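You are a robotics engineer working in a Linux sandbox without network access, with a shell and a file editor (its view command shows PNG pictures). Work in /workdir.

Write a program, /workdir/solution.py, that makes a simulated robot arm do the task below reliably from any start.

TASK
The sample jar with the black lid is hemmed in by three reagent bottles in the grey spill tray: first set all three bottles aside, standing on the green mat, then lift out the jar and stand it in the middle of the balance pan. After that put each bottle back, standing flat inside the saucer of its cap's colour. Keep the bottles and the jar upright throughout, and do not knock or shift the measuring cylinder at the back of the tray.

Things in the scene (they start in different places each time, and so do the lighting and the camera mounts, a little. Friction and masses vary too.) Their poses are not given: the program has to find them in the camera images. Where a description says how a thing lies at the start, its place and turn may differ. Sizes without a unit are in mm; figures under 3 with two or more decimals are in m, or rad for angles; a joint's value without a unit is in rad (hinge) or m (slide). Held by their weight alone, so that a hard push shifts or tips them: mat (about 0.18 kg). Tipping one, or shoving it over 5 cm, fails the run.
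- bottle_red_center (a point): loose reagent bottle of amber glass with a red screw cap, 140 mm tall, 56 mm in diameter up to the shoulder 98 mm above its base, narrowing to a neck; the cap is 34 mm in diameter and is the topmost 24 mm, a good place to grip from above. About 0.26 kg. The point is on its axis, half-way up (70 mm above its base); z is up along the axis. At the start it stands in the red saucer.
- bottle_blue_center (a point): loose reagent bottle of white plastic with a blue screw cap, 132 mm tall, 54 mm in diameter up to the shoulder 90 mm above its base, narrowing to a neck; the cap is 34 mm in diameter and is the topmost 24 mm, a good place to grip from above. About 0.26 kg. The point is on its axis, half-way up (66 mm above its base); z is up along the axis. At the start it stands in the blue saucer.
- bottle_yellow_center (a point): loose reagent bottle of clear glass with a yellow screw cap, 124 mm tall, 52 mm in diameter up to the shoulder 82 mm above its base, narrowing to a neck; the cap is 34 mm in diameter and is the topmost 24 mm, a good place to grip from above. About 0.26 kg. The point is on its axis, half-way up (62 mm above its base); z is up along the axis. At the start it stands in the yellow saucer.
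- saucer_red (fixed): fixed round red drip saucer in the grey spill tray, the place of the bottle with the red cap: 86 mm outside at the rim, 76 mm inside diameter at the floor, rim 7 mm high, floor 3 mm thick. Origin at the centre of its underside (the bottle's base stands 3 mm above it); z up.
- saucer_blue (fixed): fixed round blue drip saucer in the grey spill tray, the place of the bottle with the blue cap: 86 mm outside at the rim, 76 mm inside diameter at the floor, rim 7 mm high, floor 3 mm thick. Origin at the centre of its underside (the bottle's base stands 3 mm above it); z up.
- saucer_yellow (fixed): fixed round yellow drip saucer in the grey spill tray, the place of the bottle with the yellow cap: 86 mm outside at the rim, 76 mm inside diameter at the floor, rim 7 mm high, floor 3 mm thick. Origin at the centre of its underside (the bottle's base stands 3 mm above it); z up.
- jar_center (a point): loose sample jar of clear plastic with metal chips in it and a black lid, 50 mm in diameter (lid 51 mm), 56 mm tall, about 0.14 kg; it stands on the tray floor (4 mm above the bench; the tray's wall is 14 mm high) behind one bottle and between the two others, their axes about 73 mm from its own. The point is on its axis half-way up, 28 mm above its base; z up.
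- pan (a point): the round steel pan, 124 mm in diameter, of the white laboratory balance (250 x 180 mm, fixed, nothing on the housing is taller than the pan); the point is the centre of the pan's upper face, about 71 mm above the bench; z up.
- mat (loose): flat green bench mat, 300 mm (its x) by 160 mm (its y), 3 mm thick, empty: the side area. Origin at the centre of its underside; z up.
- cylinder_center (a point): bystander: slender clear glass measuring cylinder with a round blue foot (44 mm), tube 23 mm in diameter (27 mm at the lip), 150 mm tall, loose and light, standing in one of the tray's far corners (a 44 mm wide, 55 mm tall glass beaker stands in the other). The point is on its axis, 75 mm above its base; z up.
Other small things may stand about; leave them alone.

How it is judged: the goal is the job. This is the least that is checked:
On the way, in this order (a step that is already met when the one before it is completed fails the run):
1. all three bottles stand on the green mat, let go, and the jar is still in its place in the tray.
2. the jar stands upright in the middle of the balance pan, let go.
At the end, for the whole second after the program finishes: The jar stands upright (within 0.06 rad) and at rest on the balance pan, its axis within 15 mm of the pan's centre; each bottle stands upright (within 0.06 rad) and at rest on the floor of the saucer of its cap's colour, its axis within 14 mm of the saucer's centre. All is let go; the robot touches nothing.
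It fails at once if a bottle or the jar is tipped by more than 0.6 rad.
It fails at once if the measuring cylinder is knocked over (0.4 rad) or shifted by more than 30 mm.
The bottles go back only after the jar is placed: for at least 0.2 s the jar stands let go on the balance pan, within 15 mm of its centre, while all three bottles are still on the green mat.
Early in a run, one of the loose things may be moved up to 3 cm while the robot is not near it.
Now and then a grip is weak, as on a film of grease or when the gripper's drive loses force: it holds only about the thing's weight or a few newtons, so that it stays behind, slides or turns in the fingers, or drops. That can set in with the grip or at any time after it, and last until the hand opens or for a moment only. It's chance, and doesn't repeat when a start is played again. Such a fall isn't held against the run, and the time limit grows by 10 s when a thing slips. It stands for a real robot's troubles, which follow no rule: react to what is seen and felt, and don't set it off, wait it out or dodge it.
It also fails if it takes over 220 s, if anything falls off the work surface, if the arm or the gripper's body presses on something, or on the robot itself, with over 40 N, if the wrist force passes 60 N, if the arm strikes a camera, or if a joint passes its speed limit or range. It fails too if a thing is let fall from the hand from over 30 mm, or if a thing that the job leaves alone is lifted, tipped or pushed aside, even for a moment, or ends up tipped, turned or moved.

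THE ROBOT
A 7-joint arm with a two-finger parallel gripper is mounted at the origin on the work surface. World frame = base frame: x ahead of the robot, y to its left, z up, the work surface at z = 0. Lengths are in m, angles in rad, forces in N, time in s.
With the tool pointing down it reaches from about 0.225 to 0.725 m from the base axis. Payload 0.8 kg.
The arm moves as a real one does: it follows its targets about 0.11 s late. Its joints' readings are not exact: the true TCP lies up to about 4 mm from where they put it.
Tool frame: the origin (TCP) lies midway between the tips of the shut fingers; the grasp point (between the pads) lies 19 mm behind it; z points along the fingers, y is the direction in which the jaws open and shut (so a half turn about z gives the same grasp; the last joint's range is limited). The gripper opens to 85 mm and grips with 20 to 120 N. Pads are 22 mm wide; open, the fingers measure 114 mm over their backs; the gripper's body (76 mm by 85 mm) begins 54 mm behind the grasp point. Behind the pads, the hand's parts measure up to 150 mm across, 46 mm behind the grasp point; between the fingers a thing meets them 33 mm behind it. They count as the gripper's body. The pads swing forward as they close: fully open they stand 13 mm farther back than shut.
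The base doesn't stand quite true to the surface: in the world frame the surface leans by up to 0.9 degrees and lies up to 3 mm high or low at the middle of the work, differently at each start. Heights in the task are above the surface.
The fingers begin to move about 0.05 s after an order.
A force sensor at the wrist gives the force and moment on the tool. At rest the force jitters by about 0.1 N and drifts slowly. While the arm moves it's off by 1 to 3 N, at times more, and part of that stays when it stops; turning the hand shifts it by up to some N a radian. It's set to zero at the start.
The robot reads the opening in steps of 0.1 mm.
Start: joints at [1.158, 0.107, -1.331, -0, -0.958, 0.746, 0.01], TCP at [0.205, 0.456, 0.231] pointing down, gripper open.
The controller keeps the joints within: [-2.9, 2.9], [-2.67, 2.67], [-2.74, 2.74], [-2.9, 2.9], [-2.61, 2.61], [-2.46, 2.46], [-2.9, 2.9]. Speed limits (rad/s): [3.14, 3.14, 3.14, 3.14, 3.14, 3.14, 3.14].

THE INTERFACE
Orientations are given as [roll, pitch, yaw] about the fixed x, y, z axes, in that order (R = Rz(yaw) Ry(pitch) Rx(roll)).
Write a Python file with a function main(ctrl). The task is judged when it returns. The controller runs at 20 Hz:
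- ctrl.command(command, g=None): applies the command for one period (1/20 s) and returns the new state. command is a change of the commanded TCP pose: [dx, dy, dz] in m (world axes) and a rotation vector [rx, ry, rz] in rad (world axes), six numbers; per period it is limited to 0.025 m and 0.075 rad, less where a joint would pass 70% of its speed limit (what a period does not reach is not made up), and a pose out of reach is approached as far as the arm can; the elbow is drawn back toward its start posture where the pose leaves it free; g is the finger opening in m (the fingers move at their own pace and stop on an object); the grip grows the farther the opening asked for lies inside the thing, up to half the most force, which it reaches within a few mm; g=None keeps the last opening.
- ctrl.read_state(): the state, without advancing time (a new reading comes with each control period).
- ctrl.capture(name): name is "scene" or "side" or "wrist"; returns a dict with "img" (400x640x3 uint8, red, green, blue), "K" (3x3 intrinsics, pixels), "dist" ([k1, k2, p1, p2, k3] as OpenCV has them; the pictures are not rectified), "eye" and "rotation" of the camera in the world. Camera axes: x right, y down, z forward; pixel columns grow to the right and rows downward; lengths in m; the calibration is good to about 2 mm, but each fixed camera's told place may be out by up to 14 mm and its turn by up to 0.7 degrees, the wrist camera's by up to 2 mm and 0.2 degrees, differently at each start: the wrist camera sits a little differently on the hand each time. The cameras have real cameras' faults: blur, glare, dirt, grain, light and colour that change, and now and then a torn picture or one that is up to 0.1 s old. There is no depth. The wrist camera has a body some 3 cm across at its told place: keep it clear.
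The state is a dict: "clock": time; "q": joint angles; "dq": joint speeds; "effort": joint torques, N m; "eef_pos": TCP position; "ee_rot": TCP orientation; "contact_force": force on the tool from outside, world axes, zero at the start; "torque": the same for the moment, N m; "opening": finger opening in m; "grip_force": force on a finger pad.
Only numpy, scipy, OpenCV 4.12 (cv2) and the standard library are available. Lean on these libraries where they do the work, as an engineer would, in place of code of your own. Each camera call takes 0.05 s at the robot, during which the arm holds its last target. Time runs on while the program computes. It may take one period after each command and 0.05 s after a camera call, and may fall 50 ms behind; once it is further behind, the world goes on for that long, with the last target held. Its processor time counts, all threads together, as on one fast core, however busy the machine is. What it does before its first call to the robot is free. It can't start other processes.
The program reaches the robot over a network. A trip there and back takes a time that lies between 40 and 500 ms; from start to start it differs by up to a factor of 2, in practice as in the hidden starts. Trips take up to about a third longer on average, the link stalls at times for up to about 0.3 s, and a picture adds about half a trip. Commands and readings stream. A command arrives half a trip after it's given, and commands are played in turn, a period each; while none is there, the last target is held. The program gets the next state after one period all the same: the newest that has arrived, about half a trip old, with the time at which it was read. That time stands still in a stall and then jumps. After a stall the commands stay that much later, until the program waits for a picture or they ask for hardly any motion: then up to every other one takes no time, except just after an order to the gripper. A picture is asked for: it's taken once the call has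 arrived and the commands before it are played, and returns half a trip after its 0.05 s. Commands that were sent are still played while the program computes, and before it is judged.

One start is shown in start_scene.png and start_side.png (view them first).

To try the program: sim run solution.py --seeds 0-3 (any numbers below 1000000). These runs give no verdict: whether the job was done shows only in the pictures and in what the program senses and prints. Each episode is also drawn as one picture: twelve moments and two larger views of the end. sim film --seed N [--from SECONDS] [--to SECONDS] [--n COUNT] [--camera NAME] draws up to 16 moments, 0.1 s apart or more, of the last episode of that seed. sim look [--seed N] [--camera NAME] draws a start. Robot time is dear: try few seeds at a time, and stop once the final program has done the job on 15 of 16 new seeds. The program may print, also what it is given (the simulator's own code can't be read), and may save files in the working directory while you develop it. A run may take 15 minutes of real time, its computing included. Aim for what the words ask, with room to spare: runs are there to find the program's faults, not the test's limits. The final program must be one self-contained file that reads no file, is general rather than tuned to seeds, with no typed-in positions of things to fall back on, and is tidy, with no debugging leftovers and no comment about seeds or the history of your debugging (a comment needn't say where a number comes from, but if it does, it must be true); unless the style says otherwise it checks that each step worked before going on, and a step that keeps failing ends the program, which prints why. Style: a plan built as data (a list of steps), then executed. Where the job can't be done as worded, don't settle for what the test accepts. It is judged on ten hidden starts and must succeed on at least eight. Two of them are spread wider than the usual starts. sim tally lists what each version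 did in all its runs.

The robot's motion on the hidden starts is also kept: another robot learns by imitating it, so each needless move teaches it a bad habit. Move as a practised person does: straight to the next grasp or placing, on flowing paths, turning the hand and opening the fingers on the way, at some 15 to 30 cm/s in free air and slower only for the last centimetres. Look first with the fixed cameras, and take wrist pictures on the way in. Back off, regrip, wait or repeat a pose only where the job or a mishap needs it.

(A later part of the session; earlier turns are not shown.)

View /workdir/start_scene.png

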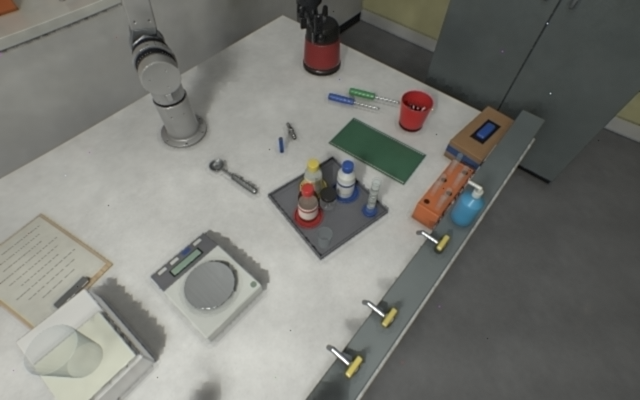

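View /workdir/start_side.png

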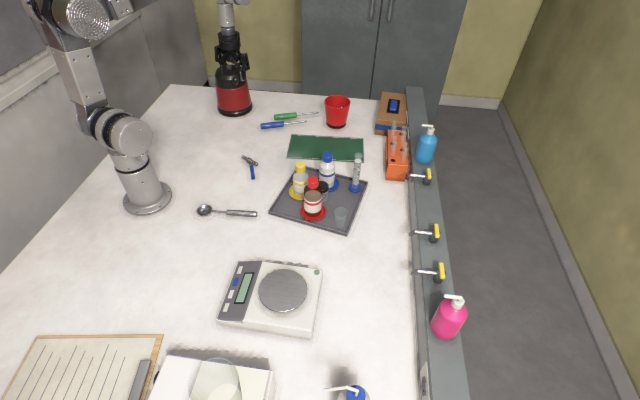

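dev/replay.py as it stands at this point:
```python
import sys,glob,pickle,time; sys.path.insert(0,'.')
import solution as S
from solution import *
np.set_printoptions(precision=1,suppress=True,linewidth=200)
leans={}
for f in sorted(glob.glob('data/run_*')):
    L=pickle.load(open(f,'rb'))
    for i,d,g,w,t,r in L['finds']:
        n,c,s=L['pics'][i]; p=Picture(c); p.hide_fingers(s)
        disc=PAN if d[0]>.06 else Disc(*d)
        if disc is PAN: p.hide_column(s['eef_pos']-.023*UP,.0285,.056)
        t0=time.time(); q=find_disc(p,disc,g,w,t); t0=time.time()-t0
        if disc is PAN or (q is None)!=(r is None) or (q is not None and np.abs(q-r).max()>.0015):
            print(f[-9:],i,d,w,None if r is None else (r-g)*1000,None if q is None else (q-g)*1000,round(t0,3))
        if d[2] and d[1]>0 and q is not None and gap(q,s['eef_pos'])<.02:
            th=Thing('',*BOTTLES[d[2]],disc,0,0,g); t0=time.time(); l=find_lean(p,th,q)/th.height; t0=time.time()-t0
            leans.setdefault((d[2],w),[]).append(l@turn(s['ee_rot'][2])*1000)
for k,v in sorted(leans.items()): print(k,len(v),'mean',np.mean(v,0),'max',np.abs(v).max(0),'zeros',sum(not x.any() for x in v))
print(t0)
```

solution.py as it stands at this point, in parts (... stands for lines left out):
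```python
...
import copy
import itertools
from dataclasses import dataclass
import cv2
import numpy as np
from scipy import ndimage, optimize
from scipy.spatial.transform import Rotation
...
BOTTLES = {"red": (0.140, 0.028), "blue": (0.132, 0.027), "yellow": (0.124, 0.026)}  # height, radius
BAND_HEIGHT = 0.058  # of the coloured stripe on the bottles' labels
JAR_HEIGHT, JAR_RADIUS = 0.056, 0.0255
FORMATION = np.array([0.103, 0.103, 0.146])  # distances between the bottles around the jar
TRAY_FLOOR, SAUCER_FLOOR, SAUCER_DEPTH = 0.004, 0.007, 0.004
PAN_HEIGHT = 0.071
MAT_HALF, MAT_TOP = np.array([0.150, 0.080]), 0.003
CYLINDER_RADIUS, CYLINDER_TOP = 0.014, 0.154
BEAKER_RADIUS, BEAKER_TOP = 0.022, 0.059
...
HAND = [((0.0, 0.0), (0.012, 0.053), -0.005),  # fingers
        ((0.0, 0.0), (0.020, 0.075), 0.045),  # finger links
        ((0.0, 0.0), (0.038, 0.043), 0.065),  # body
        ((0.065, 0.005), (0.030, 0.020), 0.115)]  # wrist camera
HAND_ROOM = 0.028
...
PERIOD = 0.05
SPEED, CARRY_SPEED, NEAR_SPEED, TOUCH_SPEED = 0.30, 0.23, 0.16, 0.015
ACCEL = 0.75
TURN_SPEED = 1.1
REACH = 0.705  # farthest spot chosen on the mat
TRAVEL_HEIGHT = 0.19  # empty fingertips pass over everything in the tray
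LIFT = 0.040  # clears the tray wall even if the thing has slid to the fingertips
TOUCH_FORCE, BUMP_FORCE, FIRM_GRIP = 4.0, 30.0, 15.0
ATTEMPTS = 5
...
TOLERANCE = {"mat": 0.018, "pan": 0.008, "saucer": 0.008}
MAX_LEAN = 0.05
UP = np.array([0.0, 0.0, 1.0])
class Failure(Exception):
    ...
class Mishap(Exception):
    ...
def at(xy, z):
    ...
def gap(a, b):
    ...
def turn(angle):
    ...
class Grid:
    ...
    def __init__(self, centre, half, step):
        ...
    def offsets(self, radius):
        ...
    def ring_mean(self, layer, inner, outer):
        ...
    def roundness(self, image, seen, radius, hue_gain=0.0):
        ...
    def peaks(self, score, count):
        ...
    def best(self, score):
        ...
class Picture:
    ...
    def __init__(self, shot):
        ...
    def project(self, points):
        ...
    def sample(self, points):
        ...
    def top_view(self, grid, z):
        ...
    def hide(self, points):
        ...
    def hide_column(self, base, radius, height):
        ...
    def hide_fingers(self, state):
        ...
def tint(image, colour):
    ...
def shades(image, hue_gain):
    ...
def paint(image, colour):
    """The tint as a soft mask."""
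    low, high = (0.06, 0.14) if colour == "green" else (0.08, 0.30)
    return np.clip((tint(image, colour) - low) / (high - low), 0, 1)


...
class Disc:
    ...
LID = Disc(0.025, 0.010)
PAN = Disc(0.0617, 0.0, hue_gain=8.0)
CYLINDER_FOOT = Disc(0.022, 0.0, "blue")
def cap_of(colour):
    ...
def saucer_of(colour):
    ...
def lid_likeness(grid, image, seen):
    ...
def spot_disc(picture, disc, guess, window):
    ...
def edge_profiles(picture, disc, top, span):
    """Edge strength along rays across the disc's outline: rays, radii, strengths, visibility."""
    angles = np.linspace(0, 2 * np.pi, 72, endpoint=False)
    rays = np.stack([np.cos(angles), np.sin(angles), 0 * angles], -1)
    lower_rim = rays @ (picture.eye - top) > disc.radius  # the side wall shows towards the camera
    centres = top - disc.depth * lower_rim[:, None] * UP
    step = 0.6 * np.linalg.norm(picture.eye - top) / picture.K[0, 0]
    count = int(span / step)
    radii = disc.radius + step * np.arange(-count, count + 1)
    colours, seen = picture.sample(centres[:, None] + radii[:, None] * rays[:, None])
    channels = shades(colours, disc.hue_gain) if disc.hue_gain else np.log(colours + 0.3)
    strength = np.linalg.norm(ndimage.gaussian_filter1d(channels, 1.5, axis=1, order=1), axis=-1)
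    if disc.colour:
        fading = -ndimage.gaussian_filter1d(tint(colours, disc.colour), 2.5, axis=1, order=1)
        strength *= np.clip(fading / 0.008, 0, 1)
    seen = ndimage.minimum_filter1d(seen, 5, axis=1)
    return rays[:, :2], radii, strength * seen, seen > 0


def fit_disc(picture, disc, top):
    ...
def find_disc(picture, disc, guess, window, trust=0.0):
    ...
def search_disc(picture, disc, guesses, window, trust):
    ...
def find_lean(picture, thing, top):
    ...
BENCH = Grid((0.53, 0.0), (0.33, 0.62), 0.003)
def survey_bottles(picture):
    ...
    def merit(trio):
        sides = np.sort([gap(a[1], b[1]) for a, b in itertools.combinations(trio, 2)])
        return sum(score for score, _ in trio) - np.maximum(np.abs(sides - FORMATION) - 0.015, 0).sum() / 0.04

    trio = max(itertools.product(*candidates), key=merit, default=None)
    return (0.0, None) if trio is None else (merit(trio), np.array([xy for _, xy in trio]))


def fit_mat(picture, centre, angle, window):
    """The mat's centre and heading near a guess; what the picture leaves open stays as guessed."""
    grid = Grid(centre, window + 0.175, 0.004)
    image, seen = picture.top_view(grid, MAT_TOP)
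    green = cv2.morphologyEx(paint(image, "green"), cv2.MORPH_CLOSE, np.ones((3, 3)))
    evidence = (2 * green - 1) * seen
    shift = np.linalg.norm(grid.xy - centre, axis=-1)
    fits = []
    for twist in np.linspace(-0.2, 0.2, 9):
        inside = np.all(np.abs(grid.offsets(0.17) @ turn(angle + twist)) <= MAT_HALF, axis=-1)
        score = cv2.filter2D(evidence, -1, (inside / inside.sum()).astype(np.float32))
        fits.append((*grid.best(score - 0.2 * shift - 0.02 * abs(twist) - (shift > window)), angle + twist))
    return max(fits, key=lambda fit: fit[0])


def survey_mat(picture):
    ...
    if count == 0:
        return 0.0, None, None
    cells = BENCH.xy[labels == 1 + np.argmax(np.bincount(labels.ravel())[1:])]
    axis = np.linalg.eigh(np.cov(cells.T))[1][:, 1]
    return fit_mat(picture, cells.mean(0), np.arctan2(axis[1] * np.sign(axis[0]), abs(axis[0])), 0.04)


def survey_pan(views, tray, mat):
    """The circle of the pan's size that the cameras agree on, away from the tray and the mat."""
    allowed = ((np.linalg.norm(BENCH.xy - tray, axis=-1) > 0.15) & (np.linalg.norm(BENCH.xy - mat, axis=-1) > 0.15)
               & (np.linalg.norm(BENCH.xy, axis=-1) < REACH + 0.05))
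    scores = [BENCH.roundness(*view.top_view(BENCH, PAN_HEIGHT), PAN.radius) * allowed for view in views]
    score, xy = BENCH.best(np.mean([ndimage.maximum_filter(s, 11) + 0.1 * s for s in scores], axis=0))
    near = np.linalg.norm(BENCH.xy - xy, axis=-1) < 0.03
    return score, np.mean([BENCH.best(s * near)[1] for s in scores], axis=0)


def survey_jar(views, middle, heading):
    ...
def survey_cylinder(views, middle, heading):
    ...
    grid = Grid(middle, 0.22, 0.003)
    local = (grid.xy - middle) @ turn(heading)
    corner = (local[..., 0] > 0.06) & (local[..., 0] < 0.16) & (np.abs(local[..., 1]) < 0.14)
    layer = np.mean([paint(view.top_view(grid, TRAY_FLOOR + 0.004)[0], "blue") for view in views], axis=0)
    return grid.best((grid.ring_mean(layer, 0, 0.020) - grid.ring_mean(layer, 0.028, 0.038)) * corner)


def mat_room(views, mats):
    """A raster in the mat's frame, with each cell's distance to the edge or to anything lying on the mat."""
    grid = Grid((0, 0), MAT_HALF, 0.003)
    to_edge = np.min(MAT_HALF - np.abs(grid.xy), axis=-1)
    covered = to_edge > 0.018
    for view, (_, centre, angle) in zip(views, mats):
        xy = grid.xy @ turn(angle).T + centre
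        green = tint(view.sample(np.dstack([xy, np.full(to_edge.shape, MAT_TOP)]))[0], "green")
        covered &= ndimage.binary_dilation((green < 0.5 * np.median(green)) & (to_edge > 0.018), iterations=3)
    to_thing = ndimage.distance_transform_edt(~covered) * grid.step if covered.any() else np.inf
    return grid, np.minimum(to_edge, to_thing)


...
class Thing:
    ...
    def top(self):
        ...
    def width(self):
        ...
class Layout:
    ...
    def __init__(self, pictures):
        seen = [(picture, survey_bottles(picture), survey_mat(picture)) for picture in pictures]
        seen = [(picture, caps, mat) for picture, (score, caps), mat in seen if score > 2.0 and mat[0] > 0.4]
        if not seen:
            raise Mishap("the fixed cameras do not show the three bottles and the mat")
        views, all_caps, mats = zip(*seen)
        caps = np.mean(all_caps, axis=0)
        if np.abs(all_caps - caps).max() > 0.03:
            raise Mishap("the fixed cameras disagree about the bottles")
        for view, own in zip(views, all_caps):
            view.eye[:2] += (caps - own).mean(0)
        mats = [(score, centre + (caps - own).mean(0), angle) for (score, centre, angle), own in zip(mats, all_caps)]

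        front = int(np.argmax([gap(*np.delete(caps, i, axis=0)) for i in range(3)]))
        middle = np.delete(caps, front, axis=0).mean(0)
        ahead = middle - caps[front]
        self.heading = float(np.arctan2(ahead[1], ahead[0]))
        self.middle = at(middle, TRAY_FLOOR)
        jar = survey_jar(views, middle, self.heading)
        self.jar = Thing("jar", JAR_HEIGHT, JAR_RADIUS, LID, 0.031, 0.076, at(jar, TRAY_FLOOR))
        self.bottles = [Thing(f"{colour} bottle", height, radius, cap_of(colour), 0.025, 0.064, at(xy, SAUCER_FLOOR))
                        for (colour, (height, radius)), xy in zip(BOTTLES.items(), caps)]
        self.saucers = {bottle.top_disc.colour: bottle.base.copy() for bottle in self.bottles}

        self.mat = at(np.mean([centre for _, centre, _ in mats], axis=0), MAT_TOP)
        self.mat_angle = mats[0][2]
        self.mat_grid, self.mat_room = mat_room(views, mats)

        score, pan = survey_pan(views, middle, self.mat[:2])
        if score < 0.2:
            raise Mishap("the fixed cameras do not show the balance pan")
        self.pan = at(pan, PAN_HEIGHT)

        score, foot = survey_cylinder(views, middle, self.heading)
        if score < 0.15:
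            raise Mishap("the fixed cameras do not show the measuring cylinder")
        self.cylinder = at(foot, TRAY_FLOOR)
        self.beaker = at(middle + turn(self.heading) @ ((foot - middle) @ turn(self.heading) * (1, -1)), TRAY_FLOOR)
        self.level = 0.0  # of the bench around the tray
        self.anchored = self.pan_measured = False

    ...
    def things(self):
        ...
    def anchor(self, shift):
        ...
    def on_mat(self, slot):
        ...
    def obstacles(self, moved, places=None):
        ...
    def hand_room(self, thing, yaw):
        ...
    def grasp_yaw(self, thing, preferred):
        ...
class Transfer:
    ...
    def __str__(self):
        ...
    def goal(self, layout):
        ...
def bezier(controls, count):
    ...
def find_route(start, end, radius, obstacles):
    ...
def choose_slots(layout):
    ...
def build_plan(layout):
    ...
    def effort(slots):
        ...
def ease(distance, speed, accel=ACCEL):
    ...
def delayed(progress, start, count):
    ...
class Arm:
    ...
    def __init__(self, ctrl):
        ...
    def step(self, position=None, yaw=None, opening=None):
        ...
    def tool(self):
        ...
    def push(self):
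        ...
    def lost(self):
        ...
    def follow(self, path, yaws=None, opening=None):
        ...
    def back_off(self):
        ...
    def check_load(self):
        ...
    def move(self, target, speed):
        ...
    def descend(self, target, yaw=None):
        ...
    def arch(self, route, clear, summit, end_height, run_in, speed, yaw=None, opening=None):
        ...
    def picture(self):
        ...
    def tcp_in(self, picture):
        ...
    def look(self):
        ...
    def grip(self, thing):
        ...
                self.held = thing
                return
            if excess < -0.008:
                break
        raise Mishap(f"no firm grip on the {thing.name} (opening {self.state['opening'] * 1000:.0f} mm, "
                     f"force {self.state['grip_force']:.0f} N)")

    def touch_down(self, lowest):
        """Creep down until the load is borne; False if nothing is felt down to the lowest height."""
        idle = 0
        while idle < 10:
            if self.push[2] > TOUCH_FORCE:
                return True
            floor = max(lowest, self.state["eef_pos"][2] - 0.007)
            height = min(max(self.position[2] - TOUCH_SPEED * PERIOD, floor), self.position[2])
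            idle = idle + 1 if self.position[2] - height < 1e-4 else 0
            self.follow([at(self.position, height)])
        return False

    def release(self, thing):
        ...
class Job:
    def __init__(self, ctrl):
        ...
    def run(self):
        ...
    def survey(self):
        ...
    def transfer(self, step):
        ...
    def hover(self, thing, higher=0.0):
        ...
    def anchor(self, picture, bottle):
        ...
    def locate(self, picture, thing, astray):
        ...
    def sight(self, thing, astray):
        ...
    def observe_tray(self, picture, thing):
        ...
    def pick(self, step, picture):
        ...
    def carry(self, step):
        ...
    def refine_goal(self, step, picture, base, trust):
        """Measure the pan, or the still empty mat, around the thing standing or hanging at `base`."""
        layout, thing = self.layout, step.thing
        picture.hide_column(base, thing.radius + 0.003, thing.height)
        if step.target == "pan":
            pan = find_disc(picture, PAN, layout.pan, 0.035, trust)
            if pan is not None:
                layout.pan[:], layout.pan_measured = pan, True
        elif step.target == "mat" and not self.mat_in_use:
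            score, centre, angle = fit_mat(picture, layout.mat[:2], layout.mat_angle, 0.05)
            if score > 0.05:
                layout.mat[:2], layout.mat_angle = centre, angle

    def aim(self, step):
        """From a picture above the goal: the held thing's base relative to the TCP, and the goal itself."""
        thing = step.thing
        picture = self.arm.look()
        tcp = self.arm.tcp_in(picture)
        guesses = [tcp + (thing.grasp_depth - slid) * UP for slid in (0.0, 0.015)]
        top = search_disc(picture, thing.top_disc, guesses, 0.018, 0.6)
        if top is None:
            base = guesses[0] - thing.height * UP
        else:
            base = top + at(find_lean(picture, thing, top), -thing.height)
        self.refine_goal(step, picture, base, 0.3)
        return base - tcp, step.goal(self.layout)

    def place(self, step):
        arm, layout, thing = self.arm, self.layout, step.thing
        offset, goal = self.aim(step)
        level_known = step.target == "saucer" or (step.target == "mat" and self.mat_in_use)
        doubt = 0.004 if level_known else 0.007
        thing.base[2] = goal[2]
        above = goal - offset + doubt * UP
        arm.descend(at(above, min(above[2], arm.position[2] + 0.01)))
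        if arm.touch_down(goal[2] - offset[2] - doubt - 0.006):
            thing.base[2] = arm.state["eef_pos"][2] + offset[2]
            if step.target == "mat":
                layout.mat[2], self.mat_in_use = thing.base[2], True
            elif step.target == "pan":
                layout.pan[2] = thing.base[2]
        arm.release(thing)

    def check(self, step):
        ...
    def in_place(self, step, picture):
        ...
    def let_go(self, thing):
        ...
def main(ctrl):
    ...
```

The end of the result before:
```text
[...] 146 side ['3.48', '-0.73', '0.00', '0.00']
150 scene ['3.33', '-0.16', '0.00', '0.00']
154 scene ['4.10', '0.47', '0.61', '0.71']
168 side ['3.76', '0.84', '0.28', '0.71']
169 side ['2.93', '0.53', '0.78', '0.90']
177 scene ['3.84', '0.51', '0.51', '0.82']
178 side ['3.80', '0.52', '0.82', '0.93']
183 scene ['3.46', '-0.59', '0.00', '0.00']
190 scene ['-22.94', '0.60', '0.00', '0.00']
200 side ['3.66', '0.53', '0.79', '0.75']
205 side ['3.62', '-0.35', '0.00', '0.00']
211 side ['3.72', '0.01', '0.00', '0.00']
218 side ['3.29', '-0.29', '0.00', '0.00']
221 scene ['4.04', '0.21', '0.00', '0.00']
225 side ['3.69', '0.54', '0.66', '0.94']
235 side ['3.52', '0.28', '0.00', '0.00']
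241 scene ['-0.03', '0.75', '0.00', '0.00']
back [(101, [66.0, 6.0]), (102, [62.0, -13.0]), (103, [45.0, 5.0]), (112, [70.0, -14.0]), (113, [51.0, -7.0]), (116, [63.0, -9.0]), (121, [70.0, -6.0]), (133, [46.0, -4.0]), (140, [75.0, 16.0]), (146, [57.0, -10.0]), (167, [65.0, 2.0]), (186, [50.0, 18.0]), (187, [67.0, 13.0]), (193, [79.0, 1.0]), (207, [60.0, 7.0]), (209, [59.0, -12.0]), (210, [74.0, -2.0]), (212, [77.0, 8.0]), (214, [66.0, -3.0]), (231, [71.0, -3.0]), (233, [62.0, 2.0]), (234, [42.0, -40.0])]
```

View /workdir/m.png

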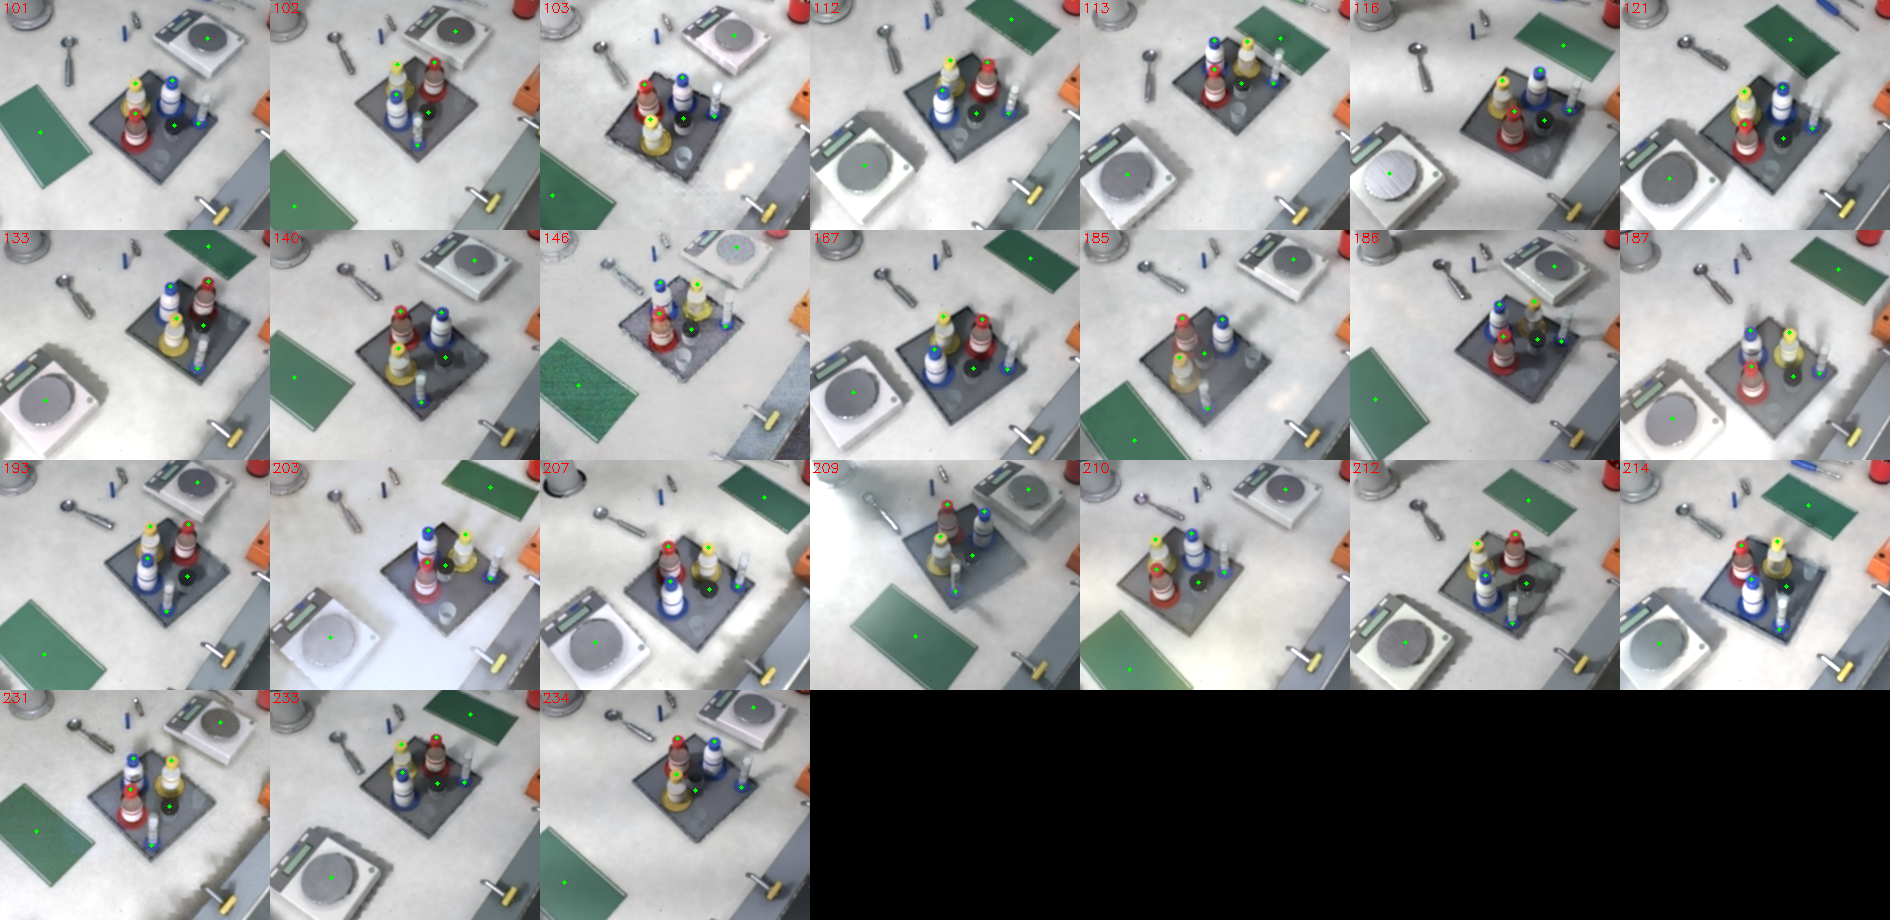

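```bash
cd /workdir; cat > dev/patch8.py <<'E'
s=open('solution.py').read()
def rep(a,b):
    global s
    assert s.count(a)==1,a
    s=s.replace(a,b)
def block(a,b,new):
    global s
    i=s.index(a); j=s.index(b,i) if b else len(s)
    s=s[:i]+new+s[j:]
rep("gaussian_filter1d(tint(colours, disc.colour), 2.5","gaussian_filter1d(np.minimum(tint(colours, disc.colour), 0.35), 2.5")
rep('''    low, high = (0.06, 0.14) if colour == "green" else (0.08, 0.30)
    return np.clip((tint(image, colour) - low) / (high - low), 0, 1)''','''    return np.clip((tint(image, colour) - 0.07) / 0.2, 0, 1)''')
block("def fit_mat(","def survey_pan",'''def mat_shape(xy, angle, grown=0.0):
    """Which of the points, given from the mat's centre, lie on the mat grown by a margin."""
    return np.all(np.abs(xy @ turn(angle)) <= MAT_HALF + grown, axis=-1)


def fit_mat(picture, centre, angle, window):
    """Score, centre and heading of the mat near a guess; what the picture leaves open stays as guessed."""
    grid = Grid(centre, window + 0.175, 0.004)
    image, seen = picture.top_view(grid, MAT_TOP)
    green = cv2.morphologyEx(tint(image, "green"), cv2.MORPH_CLOSE, np.ones((3, 3)))
    on = green[mat_shape(grid.xy - centre, angle) & (seen > 0)]
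    off = green[~mat_shape(grid.xy - centre, angle, 0.02) & (seen > 0)]
    if min(len(on), len(off)) < 100 or np.median(on) - np.median(off) < 0.03:
        return 0.0, centre, angle
    evidence = np.clip(5 * (green - np.median(off)) / (np.median(on) - np.median(off)) - 2, -1, 1) * seen
    shift = np.linalg.norm(grid.xy - centre, axis=-1)
    fits = []
    for twist in np.linspace(-0.2, 0.2, 11):
        shape = mat_shape(grid.offsets(0.17), angle + twist)
        score = cv2.filter2D(evidence, -1, (shape / shape.sum()).astype(np.float32))
        fits.append((*grid.best(score - 0.2 * shift - 0.02 * abs(twist) - (shift > window)), angle + twist))
    return max(fits, key=lambda fit: fit[0])


def survey_mat(picture):
    """The rectangle of the mat's size that is greenest against its surroundings."""
    green = cv2.blur(np.clip(tint(picture.top_view(BENCH, MAT_TOP)[0], "green"), -0.02, 0.25), (3, 3))[::3, ::3]
    grid = Grid((0, 0), 0.2, 3 * BENCH.step)
    finds = []
    for angle in np.linspace(-np.pi / 2, np.pi / 2, 12, endpoint=False):
        shape = mat_shape(grid.xy, angle)
        border = mat_shape(grid.xy, angle, 0.03) & ~shape
        score = cv2.filter2D(green, -1, (shape / shape.sum() - border / border.sum()).astype(np.float32))
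        finds.append((score.max(), BENCH.xy[::3, ::3].reshape(-1, 2)[score.argmax()], angle))
    _, centre, angle = max(finds, key=lambda find: find[0])
    return fit_mat(picture, centre, angle, 0.03)


''')
block("        seen = [(picture, survey_bottles","        front = int(",'''        finds = [(picture, *survey_bottles(picture)) for picture in pictures]
        finds = [(picture, caps) for picture, score, caps in finds if score > 2.0]
        if not finds:
            raise Mishap("the fixed cameras do not show the three bottles")
        views, all_caps = zip(*finds)
        caps = np.mean(all_caps, axis=0)
        if np.abs(all_caps - caps).max() > 0.03:
            raise Mishap("the fixed cameras disagree about the bottles")
        for view, own in finds:
            view.eye[:2] += (caps - own).mean(0)  # now the cameras agree with each other around the tray

''')
block("        self.mat = at(np.mean","        score, pan =",'''        mats = sorted(((view, *survey_mat(view)) for view in pictures), key=lambda find: -find[1])
        mats = [(view, centre, angle) for view, score, centre, angle in mats
                if score > 0.4 and gap(centre, mats[0][2]) < 0.04]
        if not mats:
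            raise Mishap("the fixed cameras do not show the mat")
        self.mat = at(np.mean([centre for _, centre, _ in mats], axis=0), MAT_TOP)
        self.mat_angle = mats[0][2]
        self.mat_grid, self.mat_room = mat_room(mats)

''')
rep("def mat_room(views, mats):","def mat_room(mats):")
rep("for view, (_, centre, angle) in zip(views, mats):","for view, centre, angle in mats:")
rep("layout.pan, 0.035, trust","layout.pan, 0.04, trust")
rep('''            base = top + at(find_lean(picture, thing, top), -thing.height)
''','''            swing = turn(self.arm.yaw)[:, 0]  # the pads let it turn only about the line between them
            base = top + at(swing * (find_lean(picture, thing, top) @ swing), -thing.height)
''')
open('solution.py','w').write(s)
E
python3 dev/patch8.py; python3 dev/t_looks.py | grep -v ^back
cat > dev/t_anchor.py <<'E'
import sys,glob,pickle,time; sys.path.insert(0,'.')
from solution import *
np.set_printoptions(precision=1,suppress=True,linewidth=200)
ims=[]
for f in sorted(glob.glob('data/run_*')):
    L=pickle.load(open(f,'rb')); t=time.time(); lay=Layout([Picture(p[1]) for p in L['pics'][:2]]); plan=build_plan(lay); t=time.time()-t
    def pic(i):
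        n,c,s=L['pics'][i]; p=Picture(c); p.hide_fingers(s); return p
    s=L['pics'][2][2]; b=min(lay.bottles,key=lambda b:gap(b.base,s['eef_pos'])); J=Job.__new__(Job); J.layout=lay; J.anchor(pic(2),b)
    c=b.top_disc.colour; full=[x for x in L['finds'] if x[1][0]==.025 and x[3]>=.055 and x[5] is not None]
    ref=None
    if full: ref=find_disc(pic(full[0][0]),saucer_of(c),lay.saucers[c]+.004*UP,.03,1.0)
    cont=[]; ev=L['events']
    for e in ev:
        if e[0]=='aim': off=e[3][0]; goal=e[3][1]
        if e[0]=='touch_down': cont.append((e[5][2]+off[2])*1000)
    print(f[-9:],c,'level %.1f'%(lay.level*1000),None if ref is None else (lay.saucers[c]+.004*UP-ref)*1000,'contacts',np.array(cont),round(t,2))
    k=[e for e in ev if e[0]=='aim'][0]; i=[j for j,p in enumerate(L['pics']) if p[2]['clock']==k[1]][0]
    p=pic(i); p.hide_column(k[5]+k[3][0],b.radius+.003,b.height); sc,cen,a=fit_mat(p,lay.mat[:2],lay.mat_angle,.05); print('      mat %.2f'%sc,(cen-lay.mat[:2])*1000,round(a-lay.mat_angle,2))
    im=L['pics'][i][1]['img'].copy(); C=np.array([[1,1],[1,-1],[-1,-1],[-1,1]])*MAT_HALF@turn(a).T+cen
    cv2.polylines(im,[p.project(np.c_[C,np.full(4,.003)]).astype(np.int32)],True,(255,0,0),2); ims.append(cv2.resize(im,(480,300)))
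ims=ims[-12:]
cv2.imwrite('m.png',np.vstack([np.hstack(ims[i:i+4]) for i in range(0,12,4)])[...,::-1])
E
python3 dev/t_anchor.py; python3 dev/replay.py | grep -v "None)"
```

View /workdir/m.png

```text
146 side ['3.52', '0.00', '0.00', '0.00']
168 side ['3.79', '0.87', '0.28', '0.78']
169 side ['3.12', '0.54', '0.78', '0.90']
190 scene ['-22.77', '0.81', '0.00', '0.00']
241 scene ['0.14', '0.76', '0.00', '0.00']
13232.pkl blue level 0.9 [-0.   0.1  0.2] contacts [ 4.1  3.2  5.3 72.3  2.6  5.3  6.1] 0.3
      mat 0.35 [20. -4.] 0.0
82073.pkl blue level 2.7 [0.9 0.1 0.2] contacts [ 5.2  5.7  5.9 67.3  5.3  6.   7.5] 0.28
      mat 0.39 [-12.  -8.] 0.0
88755.pkl blue level -1.7 [0.7 1.7 2.9] contacts [ 4.1  3.1  4.3 74.3  6.8  6.7  7.2] 0.26
      mat 0.31 [20. -4.] 0.04
89435.pkl red level -3.9 [ 2.  -0.6  2.6] contacts [ 4.6  5.2  3.7 63.7  1.5  3.3  3.5] 0.26
      mat 0.23 [-24.  12.] 0.0
01403.pkl red level -3.5 [ 0.3 -1.   2.6] contacts [ 0.1  1.   0.7 70.2  4.5  4.3  3.6] 0.26
      mat 0.36 [16. 16.] 0.0
80010.pkl blue level -1.3 None contacts [] 0.26
      mat 0.11 [28. -8.] 0.2
03034.pkl red level -4.4 None contacts [2.4 5.8] 0.27
      mat 0.33 [  0. -16.] 0.0
63184.pkl red level -1.7 [-0.2 -0.1  1.2] contacts [-2.2 -2.8 -2.3] 0.27
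      mat 0.21 [-8. 28.] 0.0
88755.pkl 2 (0.043, 0.0, 'blue') 0.05 [ -1.2 -12.7   1.6] [ -3.2 -11.7  -3.1] 0.01
89435.pkl 2 (0.043, 0.0, 'red') 0.05 [ 9.6 -7.8 -1.4] [ 9.4 -7.  -5.5] 0.01
89435.pkl 3 (0.0162, 0.024, 'red') 0.018 [-3.2  0.  -4.8] [-4.3  0.1 -7.1] 0.016
01403.pkl 2 (0.043, 0.0, 'red') 0.05 [-7.4  8.6 -1.4] None 0.009
01403.pkl 2 (0.0162, 0.024, 'yellow') 0.035 None [-1.7  2.5  0. ] 0.009
80010.pkl 5 (0.0162, 0.024, 'blue') 0.13 None [  15.7 -118.9   -4.1] 0.009
80010.pkl 7 (0.0162, 0.024, 'blue') 0.13 None [  18.  -115.4    2.1] 0.009
03034.pkl 2 (0.043, 0.0, 'red') 0.05 None [  3.7 -23.9  -5.6] 0.008
09464.pkl 12 (0.043, 0.0, 'blue') 0.035 [4.3 0.8 1.4] [-0.7  0.7 -3.8] 0.007
09464.pkl 12 (0.043, 0.0, 'yellow') 0.035 None [-0.   0.1 -0.6] 0.012
09464.pkl 13 (0.043, 0.0, 'yellow') 0.035 None [-0.1  0.1 -0.7] 0.007
09464.pkl 14 (0.043, 0.0, 'yellow') 0.035 None [-0.2 -0.  -0.6] 0.007
09464.pkl 15 (0.043, 0.0, 'yellow') 0.035 None [-0.2 -0.1 -0.5] 0.007
09464.pkl 16 (0.043, 0.0, 'yellow') 0.035 None [-0.2  0.  -0.6] 0.007
24013.pkl 11 (0.043, 0.0, 'red') 0.035 [-1.2  1.6 -4.2] [-1.1  1.  -2. ] 0.011
28781.pkl 2 (0.043, 0.0, 'red') 0.05 [ 5.9 -4.4 -0.3] [ 6.1 -3.8 -3.2] 0.01
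28781.pkl 6 (0.0162, 0.024, 'yellow') 0.018 [-12.9  -3.6   2.6] [-3.1 -0.9  0.6] 0.011
28781.pkl 18 (0.0162, 0.024, 'yellow') 0.018 [-12.2  -3.    3.4] [-3.5 -0.5 -0.7] 0.01
28781.pkl 19 (0.0162, 0.024, 'yellow') 0.025 None [1.7 1.  0. ] 0.006
('blue', 0.018) 18 mean [-6.7 -1.1] max [22.5 12.9] zeros 3
('blue', 0.025) 18 mean [-1.5 -1.7] max [13.  12.9] zeros 2
('blue', 0.055) 11 mean [-5.3  1.8] max [11.6 12.6] zeros 2
('blue', 0.06) 10 mean [ 0.4 -6.1] max [11.7 12.9] zeros 2
('red', 0.018) 19 mean [-0.8 -0.2] max [30.7 11.4] zeros 10
('red', 0.025) 19 mean [4.4 0.6] max [20.3 11.6] zeros 6
('red', 0.05) 2 mean [10.  -3.4] max [10.5  8.9] zeros 0
('red', 0.055) 12 mean [-3.   4.6] max [10.9 21. ] zeros 2
('red', 0.06) 11 mean [ 1.9 -1.4] max [10.5 11.3] zeros 2
('yellow', 0.018) 19 mean [-3.1  4.9] max [21.  70.7] zeros 11
('yellow', 0.025) 19 mean [0.9 2.2] max [25.6 14.4] zeros 7
('yellow', 0.05) 2 mean [ 5. -7.] max [ 9.9 14. ] zeros 1
('yellow', 0.055) 11 mean [-1.8  6.5] max [12.4 14.4] zeros 3
('yellow', 0.06) 8 mean [ 2.8 -0.4] max [14.6 11.1] zeros 4
0.005553245544433594
Traceback (most recent call last):
  File "/workdir/dev/t_anchor.py", line 6, in <module>
    L=pickle.load(open(f,'rb')); t=time.time(); lay=Layout([Picture(p[1]) for p in L['pics'][:2]]); plan=build_plan(lay); t=time.time()-t
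                                                    ~~~~~~^^^^^^^^^^^^^^^^^^^^^^^^^^^^^^^^^^^^^^^^
  File "/workdir/solution.py", line 472, in __init__
    raise Mishap("the fixed cameras disagree about the bottles")
solution.Mishap: the fixed cameras disagree about the bottles
```

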